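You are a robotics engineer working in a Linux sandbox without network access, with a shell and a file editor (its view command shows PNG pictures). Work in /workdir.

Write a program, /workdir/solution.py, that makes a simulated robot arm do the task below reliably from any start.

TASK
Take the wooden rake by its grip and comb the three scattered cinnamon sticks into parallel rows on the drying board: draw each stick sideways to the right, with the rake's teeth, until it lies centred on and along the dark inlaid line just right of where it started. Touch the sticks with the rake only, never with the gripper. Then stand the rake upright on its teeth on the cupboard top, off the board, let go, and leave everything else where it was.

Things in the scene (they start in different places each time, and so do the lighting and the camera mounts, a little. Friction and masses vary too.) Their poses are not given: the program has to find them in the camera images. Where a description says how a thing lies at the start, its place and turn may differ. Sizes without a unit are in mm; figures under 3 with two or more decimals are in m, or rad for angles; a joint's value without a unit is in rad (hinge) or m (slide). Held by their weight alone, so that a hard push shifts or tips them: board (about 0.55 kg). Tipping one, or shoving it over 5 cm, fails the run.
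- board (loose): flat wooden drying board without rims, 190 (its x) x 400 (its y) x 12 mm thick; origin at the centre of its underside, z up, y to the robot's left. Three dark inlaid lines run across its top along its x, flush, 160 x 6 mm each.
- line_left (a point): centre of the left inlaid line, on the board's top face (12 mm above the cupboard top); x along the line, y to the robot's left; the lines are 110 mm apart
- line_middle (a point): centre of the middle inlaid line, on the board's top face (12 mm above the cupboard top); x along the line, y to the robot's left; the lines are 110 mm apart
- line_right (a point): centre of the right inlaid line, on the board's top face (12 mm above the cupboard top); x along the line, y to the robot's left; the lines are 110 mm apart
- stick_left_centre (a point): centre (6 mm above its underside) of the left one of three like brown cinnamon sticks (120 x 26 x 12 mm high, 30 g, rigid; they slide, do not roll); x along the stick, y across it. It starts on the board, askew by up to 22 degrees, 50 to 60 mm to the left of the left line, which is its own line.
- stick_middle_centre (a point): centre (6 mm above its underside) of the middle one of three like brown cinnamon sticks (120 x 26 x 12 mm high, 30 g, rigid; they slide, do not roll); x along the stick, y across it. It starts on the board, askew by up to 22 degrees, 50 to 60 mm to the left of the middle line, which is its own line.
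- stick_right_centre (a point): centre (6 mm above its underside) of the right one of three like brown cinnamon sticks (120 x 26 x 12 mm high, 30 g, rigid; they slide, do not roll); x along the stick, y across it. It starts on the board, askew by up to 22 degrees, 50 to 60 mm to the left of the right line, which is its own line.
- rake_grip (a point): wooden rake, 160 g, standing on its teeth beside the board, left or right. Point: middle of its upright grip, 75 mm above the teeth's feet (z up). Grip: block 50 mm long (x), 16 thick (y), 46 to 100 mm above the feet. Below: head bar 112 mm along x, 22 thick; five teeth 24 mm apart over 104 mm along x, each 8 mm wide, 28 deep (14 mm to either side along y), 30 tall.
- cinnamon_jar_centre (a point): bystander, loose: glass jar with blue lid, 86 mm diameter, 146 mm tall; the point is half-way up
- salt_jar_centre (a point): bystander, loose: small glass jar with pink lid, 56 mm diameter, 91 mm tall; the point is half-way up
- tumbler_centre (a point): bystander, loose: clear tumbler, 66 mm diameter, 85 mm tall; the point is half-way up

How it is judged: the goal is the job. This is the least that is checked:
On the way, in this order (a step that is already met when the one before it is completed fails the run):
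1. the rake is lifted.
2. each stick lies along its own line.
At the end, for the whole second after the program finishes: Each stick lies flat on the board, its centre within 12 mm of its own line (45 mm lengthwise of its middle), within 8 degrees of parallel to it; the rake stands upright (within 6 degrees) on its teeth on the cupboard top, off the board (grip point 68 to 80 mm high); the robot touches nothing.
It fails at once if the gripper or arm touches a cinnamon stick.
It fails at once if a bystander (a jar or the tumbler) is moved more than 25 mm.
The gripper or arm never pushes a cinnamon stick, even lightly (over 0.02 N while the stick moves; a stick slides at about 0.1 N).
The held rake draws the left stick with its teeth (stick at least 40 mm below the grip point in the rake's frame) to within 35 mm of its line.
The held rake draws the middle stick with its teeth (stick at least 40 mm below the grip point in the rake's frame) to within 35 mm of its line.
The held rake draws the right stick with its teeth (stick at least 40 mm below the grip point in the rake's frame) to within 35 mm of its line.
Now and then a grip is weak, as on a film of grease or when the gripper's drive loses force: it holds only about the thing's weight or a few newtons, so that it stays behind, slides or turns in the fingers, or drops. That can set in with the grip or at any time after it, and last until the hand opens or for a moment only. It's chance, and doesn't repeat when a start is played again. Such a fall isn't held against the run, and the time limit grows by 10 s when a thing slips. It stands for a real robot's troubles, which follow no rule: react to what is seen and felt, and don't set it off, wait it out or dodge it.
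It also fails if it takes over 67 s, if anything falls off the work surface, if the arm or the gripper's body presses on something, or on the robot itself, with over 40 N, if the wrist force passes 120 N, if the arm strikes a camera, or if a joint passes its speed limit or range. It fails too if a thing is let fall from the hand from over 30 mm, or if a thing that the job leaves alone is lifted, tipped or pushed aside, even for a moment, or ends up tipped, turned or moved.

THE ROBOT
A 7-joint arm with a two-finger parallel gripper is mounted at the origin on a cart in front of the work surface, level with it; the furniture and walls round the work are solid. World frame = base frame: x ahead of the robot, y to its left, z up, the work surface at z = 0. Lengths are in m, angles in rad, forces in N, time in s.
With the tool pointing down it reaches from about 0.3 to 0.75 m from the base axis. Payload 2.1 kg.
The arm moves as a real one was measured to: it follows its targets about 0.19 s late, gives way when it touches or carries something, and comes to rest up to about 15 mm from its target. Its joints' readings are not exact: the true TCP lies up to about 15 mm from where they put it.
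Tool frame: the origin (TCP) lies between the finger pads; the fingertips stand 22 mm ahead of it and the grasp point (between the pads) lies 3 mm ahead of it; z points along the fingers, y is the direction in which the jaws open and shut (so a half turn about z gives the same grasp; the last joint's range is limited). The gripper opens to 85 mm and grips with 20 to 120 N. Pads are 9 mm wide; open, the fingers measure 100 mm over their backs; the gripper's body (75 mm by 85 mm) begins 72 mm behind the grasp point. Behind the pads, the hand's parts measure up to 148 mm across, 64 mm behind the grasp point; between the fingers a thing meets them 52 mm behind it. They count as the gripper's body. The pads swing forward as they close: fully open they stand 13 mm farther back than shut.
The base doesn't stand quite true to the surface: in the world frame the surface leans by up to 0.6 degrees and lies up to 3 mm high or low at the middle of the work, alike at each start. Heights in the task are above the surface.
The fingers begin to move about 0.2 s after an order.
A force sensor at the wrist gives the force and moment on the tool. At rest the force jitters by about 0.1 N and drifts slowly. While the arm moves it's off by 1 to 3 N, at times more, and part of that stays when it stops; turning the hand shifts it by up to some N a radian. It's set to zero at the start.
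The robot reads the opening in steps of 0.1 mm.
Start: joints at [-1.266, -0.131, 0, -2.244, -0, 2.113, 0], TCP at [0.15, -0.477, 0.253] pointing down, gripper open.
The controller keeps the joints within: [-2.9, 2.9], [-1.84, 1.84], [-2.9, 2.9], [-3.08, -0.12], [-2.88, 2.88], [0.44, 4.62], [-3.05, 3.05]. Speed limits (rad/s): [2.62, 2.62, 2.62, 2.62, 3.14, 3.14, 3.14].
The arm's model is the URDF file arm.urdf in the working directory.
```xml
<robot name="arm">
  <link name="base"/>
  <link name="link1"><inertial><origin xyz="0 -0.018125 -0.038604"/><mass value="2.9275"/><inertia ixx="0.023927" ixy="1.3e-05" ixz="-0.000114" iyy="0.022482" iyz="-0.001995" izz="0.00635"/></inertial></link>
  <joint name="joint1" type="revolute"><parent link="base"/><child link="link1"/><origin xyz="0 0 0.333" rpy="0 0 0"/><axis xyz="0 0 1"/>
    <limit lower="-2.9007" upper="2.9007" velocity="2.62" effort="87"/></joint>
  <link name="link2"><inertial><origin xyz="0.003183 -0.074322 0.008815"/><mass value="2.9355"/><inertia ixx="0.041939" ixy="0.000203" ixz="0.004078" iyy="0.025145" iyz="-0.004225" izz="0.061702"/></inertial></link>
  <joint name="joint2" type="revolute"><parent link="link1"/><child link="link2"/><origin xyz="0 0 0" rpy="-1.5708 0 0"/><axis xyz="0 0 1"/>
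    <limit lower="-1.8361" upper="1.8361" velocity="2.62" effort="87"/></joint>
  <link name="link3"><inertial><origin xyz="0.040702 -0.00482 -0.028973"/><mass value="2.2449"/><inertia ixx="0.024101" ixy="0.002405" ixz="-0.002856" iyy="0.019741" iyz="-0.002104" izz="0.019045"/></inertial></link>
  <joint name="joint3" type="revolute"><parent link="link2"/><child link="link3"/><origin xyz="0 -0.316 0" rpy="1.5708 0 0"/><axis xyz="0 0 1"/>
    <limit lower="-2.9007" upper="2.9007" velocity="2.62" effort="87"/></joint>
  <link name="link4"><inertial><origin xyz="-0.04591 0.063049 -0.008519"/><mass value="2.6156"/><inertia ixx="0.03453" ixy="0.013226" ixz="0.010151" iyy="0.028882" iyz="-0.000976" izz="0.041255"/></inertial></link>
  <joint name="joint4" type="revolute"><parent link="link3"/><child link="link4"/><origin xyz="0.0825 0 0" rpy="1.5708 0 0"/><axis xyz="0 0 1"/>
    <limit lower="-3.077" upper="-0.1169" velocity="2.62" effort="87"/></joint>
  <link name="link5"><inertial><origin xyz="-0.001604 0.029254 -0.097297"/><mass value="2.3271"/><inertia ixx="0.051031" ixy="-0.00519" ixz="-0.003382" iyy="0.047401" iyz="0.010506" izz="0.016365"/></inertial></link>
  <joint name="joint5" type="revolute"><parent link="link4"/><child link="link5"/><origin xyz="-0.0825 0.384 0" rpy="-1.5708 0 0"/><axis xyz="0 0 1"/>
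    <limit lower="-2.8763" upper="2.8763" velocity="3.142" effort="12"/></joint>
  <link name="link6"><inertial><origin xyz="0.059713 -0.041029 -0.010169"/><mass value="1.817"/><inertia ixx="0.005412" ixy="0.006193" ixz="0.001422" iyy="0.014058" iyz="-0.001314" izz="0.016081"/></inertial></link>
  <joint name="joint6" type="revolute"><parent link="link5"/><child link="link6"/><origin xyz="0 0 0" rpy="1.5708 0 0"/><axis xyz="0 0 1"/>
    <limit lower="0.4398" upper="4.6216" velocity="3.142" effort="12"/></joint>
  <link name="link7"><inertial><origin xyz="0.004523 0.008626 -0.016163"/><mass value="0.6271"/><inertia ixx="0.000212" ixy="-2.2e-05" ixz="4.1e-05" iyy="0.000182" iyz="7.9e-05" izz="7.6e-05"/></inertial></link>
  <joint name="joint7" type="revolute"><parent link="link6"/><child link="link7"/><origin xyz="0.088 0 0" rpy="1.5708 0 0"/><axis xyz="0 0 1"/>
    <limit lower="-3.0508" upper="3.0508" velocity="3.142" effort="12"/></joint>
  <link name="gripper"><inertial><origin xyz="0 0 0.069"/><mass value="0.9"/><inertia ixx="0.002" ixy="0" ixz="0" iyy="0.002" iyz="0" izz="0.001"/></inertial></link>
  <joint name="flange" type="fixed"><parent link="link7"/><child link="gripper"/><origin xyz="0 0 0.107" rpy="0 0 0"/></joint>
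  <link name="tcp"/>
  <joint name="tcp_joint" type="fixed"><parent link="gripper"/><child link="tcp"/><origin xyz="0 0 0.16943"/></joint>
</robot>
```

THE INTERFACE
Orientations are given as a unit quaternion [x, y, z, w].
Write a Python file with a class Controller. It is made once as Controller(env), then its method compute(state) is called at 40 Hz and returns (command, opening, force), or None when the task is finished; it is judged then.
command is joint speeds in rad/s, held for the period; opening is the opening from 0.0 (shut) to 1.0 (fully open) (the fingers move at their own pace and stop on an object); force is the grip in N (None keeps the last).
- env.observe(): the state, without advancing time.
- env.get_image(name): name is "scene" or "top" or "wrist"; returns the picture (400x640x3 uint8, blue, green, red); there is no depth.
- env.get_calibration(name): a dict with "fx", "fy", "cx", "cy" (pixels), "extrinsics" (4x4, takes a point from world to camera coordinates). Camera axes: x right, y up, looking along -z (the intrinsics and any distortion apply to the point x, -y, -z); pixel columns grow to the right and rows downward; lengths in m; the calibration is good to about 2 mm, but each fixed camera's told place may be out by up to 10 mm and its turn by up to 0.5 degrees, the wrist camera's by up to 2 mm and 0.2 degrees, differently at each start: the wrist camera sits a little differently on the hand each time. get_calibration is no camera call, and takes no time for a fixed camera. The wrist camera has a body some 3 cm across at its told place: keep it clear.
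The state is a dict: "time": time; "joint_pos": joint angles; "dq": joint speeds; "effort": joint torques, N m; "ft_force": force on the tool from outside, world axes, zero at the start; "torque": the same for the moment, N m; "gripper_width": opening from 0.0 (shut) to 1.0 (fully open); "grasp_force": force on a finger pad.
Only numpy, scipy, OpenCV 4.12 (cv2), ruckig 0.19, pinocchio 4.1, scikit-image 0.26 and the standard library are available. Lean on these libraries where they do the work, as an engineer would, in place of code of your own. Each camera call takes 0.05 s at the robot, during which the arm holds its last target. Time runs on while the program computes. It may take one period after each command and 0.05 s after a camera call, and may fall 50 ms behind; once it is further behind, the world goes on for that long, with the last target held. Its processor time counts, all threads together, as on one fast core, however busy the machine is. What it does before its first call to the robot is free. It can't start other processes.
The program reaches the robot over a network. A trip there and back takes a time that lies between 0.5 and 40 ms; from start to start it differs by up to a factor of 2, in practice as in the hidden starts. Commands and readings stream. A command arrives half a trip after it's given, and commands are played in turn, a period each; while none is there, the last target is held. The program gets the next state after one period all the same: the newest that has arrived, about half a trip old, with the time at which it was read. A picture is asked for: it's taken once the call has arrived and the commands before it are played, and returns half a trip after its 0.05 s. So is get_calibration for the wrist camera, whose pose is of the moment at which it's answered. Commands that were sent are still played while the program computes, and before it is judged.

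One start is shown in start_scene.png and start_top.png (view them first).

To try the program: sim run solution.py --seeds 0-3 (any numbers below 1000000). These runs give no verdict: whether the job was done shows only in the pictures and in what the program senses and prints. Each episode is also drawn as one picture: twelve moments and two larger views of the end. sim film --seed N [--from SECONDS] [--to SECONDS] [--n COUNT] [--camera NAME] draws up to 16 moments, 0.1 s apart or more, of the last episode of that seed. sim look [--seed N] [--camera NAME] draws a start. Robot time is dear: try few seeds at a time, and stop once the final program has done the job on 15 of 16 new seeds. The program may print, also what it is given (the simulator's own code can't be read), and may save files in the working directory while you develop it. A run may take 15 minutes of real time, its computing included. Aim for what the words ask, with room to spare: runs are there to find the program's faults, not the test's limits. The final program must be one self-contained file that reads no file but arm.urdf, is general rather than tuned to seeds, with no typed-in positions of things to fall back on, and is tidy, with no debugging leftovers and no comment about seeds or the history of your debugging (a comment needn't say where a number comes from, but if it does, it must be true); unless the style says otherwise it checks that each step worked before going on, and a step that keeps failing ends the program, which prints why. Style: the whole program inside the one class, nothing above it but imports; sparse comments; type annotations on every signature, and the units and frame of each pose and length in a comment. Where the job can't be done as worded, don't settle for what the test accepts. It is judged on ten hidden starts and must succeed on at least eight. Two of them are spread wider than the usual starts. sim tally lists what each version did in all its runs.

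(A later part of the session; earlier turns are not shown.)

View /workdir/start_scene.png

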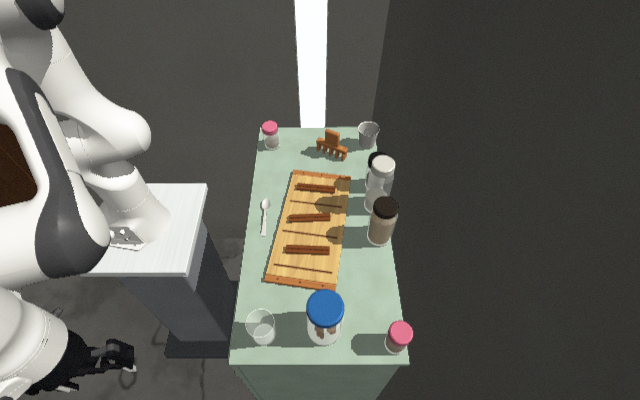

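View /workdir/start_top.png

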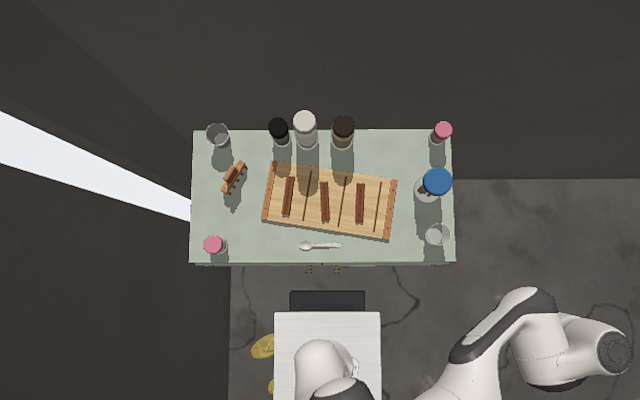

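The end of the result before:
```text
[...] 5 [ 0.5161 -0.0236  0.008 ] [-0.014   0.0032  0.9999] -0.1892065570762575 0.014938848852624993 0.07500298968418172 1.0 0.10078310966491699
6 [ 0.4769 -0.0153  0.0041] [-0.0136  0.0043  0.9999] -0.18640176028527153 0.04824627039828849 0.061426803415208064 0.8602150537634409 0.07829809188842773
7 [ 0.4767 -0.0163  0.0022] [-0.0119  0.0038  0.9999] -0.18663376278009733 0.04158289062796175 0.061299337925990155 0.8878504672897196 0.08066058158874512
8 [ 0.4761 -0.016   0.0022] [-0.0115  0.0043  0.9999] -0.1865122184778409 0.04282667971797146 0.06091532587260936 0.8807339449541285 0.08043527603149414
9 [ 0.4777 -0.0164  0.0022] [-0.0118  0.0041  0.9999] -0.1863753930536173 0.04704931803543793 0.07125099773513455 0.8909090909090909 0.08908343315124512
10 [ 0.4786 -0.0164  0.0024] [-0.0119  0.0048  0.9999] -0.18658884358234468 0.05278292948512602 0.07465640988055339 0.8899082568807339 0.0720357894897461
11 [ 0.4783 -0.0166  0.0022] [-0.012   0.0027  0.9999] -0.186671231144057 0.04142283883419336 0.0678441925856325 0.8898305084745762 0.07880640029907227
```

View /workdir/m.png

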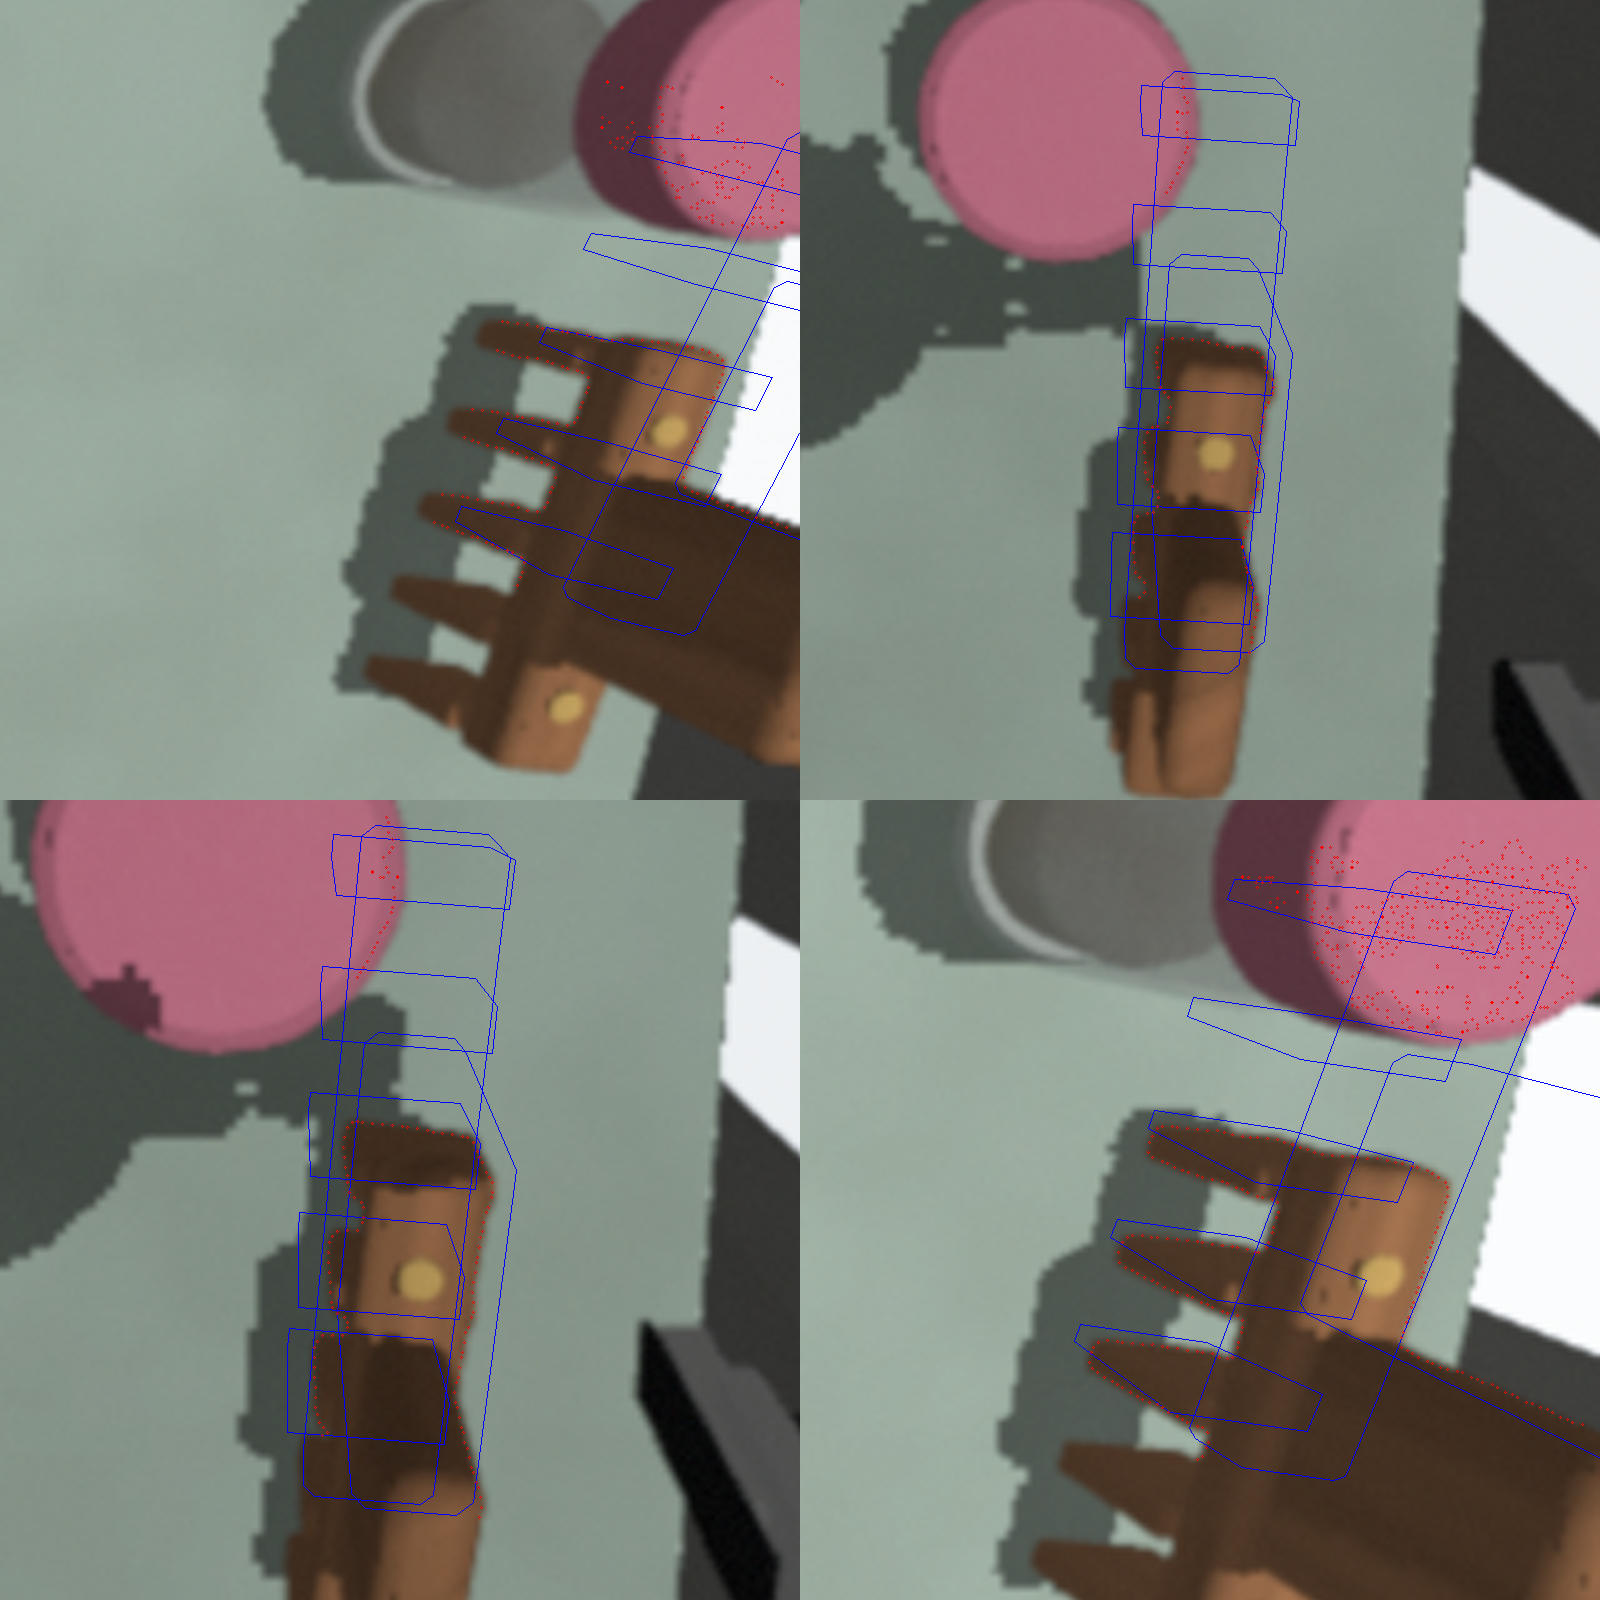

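```bash
cd /workdir; cat > st.py <<'E'
import cv2,numpy as np
np.set_printoptions(precision=2,suppress=True,linewidth=200)
out=[]
for i in range(48):
    im=cv2.imread(f'looks/top_{i}.png'); f=np.log(cv2.GaussianBlur(im.astype(np.float32),(0,0),.6)+2)
    rg=f[...,2]-f[...,1]; rb=f[...,2]-f[...,0]; gb=rb-rg
    m=((rb>.25)&(gb>.12)).astype(np.uint8); n,l,s,c=cv2.connectedComponentsWithStats(m); k=1+np.argmax(s[1:,4]); B=cv2.erode((l==k).astype(np.uint8),np.ones((3,3)))>0
    ring=(cv2.dilate(B.astype(np.uint8),np.ones((25,25)))>0)&~(cv2.dilate(B.astype(np.uint8),np.ones((9,9)))>0)
    t=np.array([np.median(rg[ring]),np.median(rb[ring])])
    o=[(int(s[j,4]),round(float(np.median(rb[l==j])),2),round(float(np.median(gb[l==j])),2)) for j in range(1,n) if j!=k and s[j,4]>30 and 100<c[j,1]<260 and 180<c[j,0]<470]
    print(i,t,np.percentile(rg[B],[5,40,80,95]),np.percentile(rb[B],[5,40,80,95]),np.percentile(gb[B],[5,40,95]),s[k,4],o)
    g=f[...,1]-(f[...,0]+f[...,2])/2; g=g/np.median(g[ring])
    out.append(cv2.resize(cv2.applyColorMap(np.clip(g*180,0,255).astype(np.uint8),cv2.COLORMAP_TURBO)[100:280,175:475],None,fx=1.3,fy=1.3))
out=out[8:]
cv2.imwrite('m.png',np.vstack([np.hstack(out[i:i+5]) for i in range(0,40,5)]))
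E
python st.py
```

View /workdir/m.png

```text
0 [-0.06  0.01] [0.16 0.17 0.31 0.42] [0.38 0.4  0.63 0.8 ] [0.22 0.23 0.38] 7702 [(336, 0.28, 0.15), (392, 0.67, 0.36)]
1 [-0.04  0.04] [0.14 0.14 0.31 0.44] [0.4  0.41 0.65 0.84] [0.26 0.27 0.41] 7809 [(519, 0.32, 0.18), (355, 0.72, 0.38)]
2 [-0.05  0.02] [0.14 0.15 0.28 0.44] [0.38 0.4  0.64 0.84] [0.24 0.25 0.4 ] 7459 [(362, 0.29, 0.16), (373, 0.68, 0.39)]
3 [-0.06 -0.  ] [0.13 0.14 0.28 0.38] [0.34 0.35 0.6  0.7 ] [0.21 0.22 0.35] 7510 [(241, 0.28, 0.14), (376, 0.67, 0.36)]
4 [-0.05  0.01] [0.05 0.09 0.27 0.42] [0.28 0.32 0.61 0.81] [0.22 0.23 0.39] 7649 [(371, 0.31, 0.17), (349, 0.64, 0.36)]
5 [-0.04  0.03] [0.04 0.07 0.28 0.41] [0.27 0.31 0.63 0.78] [0.23 0.24 0.39] 7256 [(450, 0.32, 0.17), (357, 0.71, 0.4)]
6 [-0.05 -0.  ] [0.06 0.09 0.23 0.29] [0.26 0.29 0.5  0.54] [0.2  0.2  0.29] 6492 [(309, 0.49, 0.26)]
7 [-0.06  0.  ] [0.09 0.13 0.3  0.41] [0.33 0.37 0.66 0.78] [0.24 0.25 0.38] 7760 [(365, 0.29, 0.16), (358, 0.69, 0.38)]
8 [-0.03  0.06] [0.02 0.06 0.31 0.44] [0.27 0.31 0.69 0.82] [0.24 0.25 0.39] 7181 [(527, 0.34, 0.18), (399, 0.71, 0.39)]
9 [-0.05  0.01] [0.1  0.14 0.29 0.39] [0.34 0.38 0.63 0.73] [0.23 0.24 0.39] 7425 [(462, 0.3, 0.17), (367, 0.71, 0.4)]
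10 [-0.04  0.03] [0.15 0.15 0.27 0.34] [0.38 0.39 0.54 0.62] [0.23 0.24 0.3 ] 7388 [(209, 0.26, 0.14), (347, 0.54, 0.26)]
11 [-0.05  0.01] [0.15 0.16 0.29 0.46] [0.37 0.39 0.63 0.87] [0.22 0.23 0.41] 7817 [(399, 0.28, 0.14), (360, 0.68, 0.37)]
12 [-0.06 -0.  ] [0.13 0.15 0.29 0.38] [0.35 0.38 0.62 0.72] [0.22 0.23 0.36] 7400 [(358, 0.3, 0.16), (330, 0.68, 0.37)]
13 [-0.06  0.  ] [0.13 0.14 0.26 0.31] [0.38 0.39 0.54 0.61] [0.24 0.25 0.32] 7710 [(392, 0.55, 0.29)]
14 [-0.05  0.02] [0.14 0.15 0.3  0.45] [0.39 0.4  0.64 0.85] [0.24 0.25 0.4 ] 7708 [(361, 0.31, 0.16), (358, 0.7, 0.37)]
15 [-0.05  0.02] [0.06 0.1  0.25 0.29] [0.27 0.31 0.51 0.57] [0.21 0.22 0.29] 7412 [(304, 0.51, 0.27)]
16 [-0.06  0.01] [0.08 0.13 0.28 0.42] [0.34 0.39 0.63 0.81] [0.25 0.26 0.39] 7376 [(348, 0.29, 0.17), (350, 0.66, 0.36)]
17 [-0.03  0.07] [0.14 0.16 0.27 0.35] [0.4  0.42 0.58 0.66] [0.26 0.26 0.33] 7822 [(562, 0.3, 0.18), (381, 0.47, 0.24)]
18 [-0.05  0.02] [0.13 0.14 0.29 0.43] [0.39 0.4  0.64 0.82] [0.26 0.27 0.39] 7366 [(338, 0.29, 0.16), (361, 0.69, 0.38)]
19 [-0.05  0.01] [0.15 0.16 0.28 0.36] [0.38 0.4  0.58 0.69] [0.23 0.24 0.34] 7385 [(311, 0.27, 0.15), (349, 0.52, 0.27)]
20 [-0.06  0.01] [0.14 0.15 0.28 0.43] [0.39 0.4  0.57 0.82] [0.25 0.26 0.39] 7544 [(284, 0.27, 0.14), (345, 0.39, 0.2)]
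21 [-0.05 -0.  ] [0.14 0.15 0.25 0.32] [0.35 0.37 0.51 0.61] [0.21 0.22 0.3 ] 7435 [(324, 0.62, 0.33)]
22 [-0.04  0.03] [0.05 0.08 0.32 0.43] [0.27 0.31 0.66 0.81] [0.22 0.22 0.38] 6548 [(355, 0.33, 0.17), (367, 0.69, 0.36)]
23 [-0.04  0.04] [0.14 0.15 0.31 0.46] [0.42 0.44 0.67 0.87] [0.28 0.29 0.41] 7506 [(370, 0.32, 0.17), (35, 0.26, 0.16), (398, 0.72, 0.39)]
24 [-0.05  0.  ] [0.03 0.08 0.28 0.38] [0.26 0.33 0.61 0.71] [0.23 0.25 0.36] 4917 [(357, 0.29, 0.15), (329, 0.64, 0.37)]
25 [-0.04  0.02] [0.14 0.16 0.26 0.34] [0.35 0.38 0.52 0.62] [0.21 0.22 0.31] 7469 [(352, 0.51, 0.26)]
26 [-0.06 -0.01] [0.12 0.13 0.24 0.35] [0.35 0.38 0.53 0.66] [0.23 0.24 0.34] 7445 [(330, 0.57, 0.32)]
27 [-0.06  0.01] [0.13 0.14 0.29 0.43] [0.36 0.38 0.62 0.82] [0.23 0.24 0.4 ] 7346 [(355, 0.3, 0.17), (57, 0.26, 0.16), (362, 0.67, 0.36)]
28 [-0.06 -0.02] [0.12 0.12 0.27 0.39] [0.34 0.36 0.6  0.73] [0.22 0.23 0.36] 7633 [(322, 0.27, 0.14), (321, 0.66, 0.36)]
29 [-0.05  0.03] [0.16 0.17 0.3  0.45] [0.4  0.42 0.65 0.85] [0.24 0.25 0.4 ] 7506 [(367, 0.31, 0.16), (72, 0.26, 0.16), (357, 0.69, 0.38)]
30 [-0.05 -0.01] [0.13 0.13 0.28 0.37] [0.37 0.38 0.56 0.69] [0.24 0.25 0.33] 7383 [(353, 0.63, 0.33)]
31 [-0.06  0.01] [0.07 0.12 0.29 0.35] [0.33 0.38 0.6  0.69] [0.26 0.27 0.37] 7457 [(349, 0.29, 0.16), (31, 0.31, 0.16), (329, 0.68, 0.37)]
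32 [-0.06 -0.02] [0.05 0.09 0.27 0.41] [0.26 0.3  0.61 0.8 ] [0.21 0.21 0.39] 6749 [(236, 0.26, 0.14), (343, 0.65, 0.36)]
33 [-0.07 -0.03] [0.1  0.13 0.27 0.43] [0.32 0.36 0.6  0.82] [0.22 0.23 0.4 ] 7527 [(294, 0.27, 0.14), (330, 0.65, 0.36)]
34 [-0.04  0.05] [0.06 0.1  0.24 0.29] [0.29 0.34 0.51 0.59] [0.24 0.24 0.31] 7651 [(234, 0.26, 0.17), (66, 0.26, 0.18), (349, 0.53, 0.27)]
35 [-0.05  0.03] [0.13 0.13 0.24 0.31] [0.36 0.38 0.5  0.6 ] [0.24 0.24 0.31] 7602 [(319, 0.48, 0.25)]
36 [-0.04  0.04] [0.06 0.1  0.26 0.35] [0.31 0.35 0.56 0.68] [0.25 0.26 0.34] 7499 [(368, 0.27, 0.17), (69, 0.26, 0.17), (344, 0.55, 0.29)]
37 [-0.06  0.01] [0.05 0.09 0.25 0.41] [0.29 0.34 0.61 0.8 ] [0.24 0.25 0.4 ] 7512 [(364, 0.31, 0.17), (332, 0.66, 0.4)]
38 [-0.05  0.01] [0.06 0.1  0.26 0.34] [0.28 0.33 0.54 0.64] [0.22 0.23 0.31] 7618 [(326, 0.53, 0.27)]
39 [-0.05  0.01] [0.14 0.15 0.29 0.43] [0.37 0.39 0.63 0.81] [0.23 0.24 0.38] 7455 [(364, 0.3, 0.15), (294, 0.68, 0.36)]
40 [-0.06  0.  ] [0.11 0.13 0.25 0.33] [0.33 0.35 0.52 0.62] [0.22 0.23 0.3 ] 7657 [(386, 0.52, 0.24)]
41 [-0.05  0.02] [0.14 0.15 0.24 0.33] [0.36 0.4  0.48 0.62] [0.22 0.25 0.3 ] 7533 [(39, 0.26, 0.16), (357, 0.48, 0.22)]
42 [-0.06 -0.01] [0.05 0.1  0.23 0.28] [0.29 0.35 0.48 0.55] [0.23 0.24 0.29] 7529 [(342, 0.49, 0.26)]
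43 [-0.03  0.05] [0.07 0.11 0.32 0.43] [0.34 0.38 0.69 0.81] [0.26 0.27 0.39] 7516 [(506, 0.34, 0.18), (340, 0.73, 0.4), (33, 0.34, 0.17)]
44 [-0.04  0.03] [0.14 0.15 0.28 0.47] [0.37 0.39 0.63 0.89] [0.23 0.24 0.42] 7617 [(382, 0.31, 0.16), (388, 0.7, 0.38), (35, 0.31, 0.14)]
45 [-0.06  0.02] [0.12 0.12 0.3  0.46] [0.38 0.4  0.64 0.88] [0.27 0.28 0.42] 7627 [(425, 0.28, 0.16), (385, 0.66, 0.35)]
46 [-0.05  0.02] [0.03 0.07 0.26 0.43] [0.28 0.32 0.62 0.82] [0.24 0.25 0.4 ] 7575 [(368, 0.31, 0.17), (366, 0.68, 0.39)]
47 [-0.06 -0.01] [0.09 0.13 0.29 0.41] [0.32 0.37 0.62 0.78] [0.23 0.24 0.37] 7707 [(348, 0.29, 0.15), (401, 0.64, 0.34)]
```

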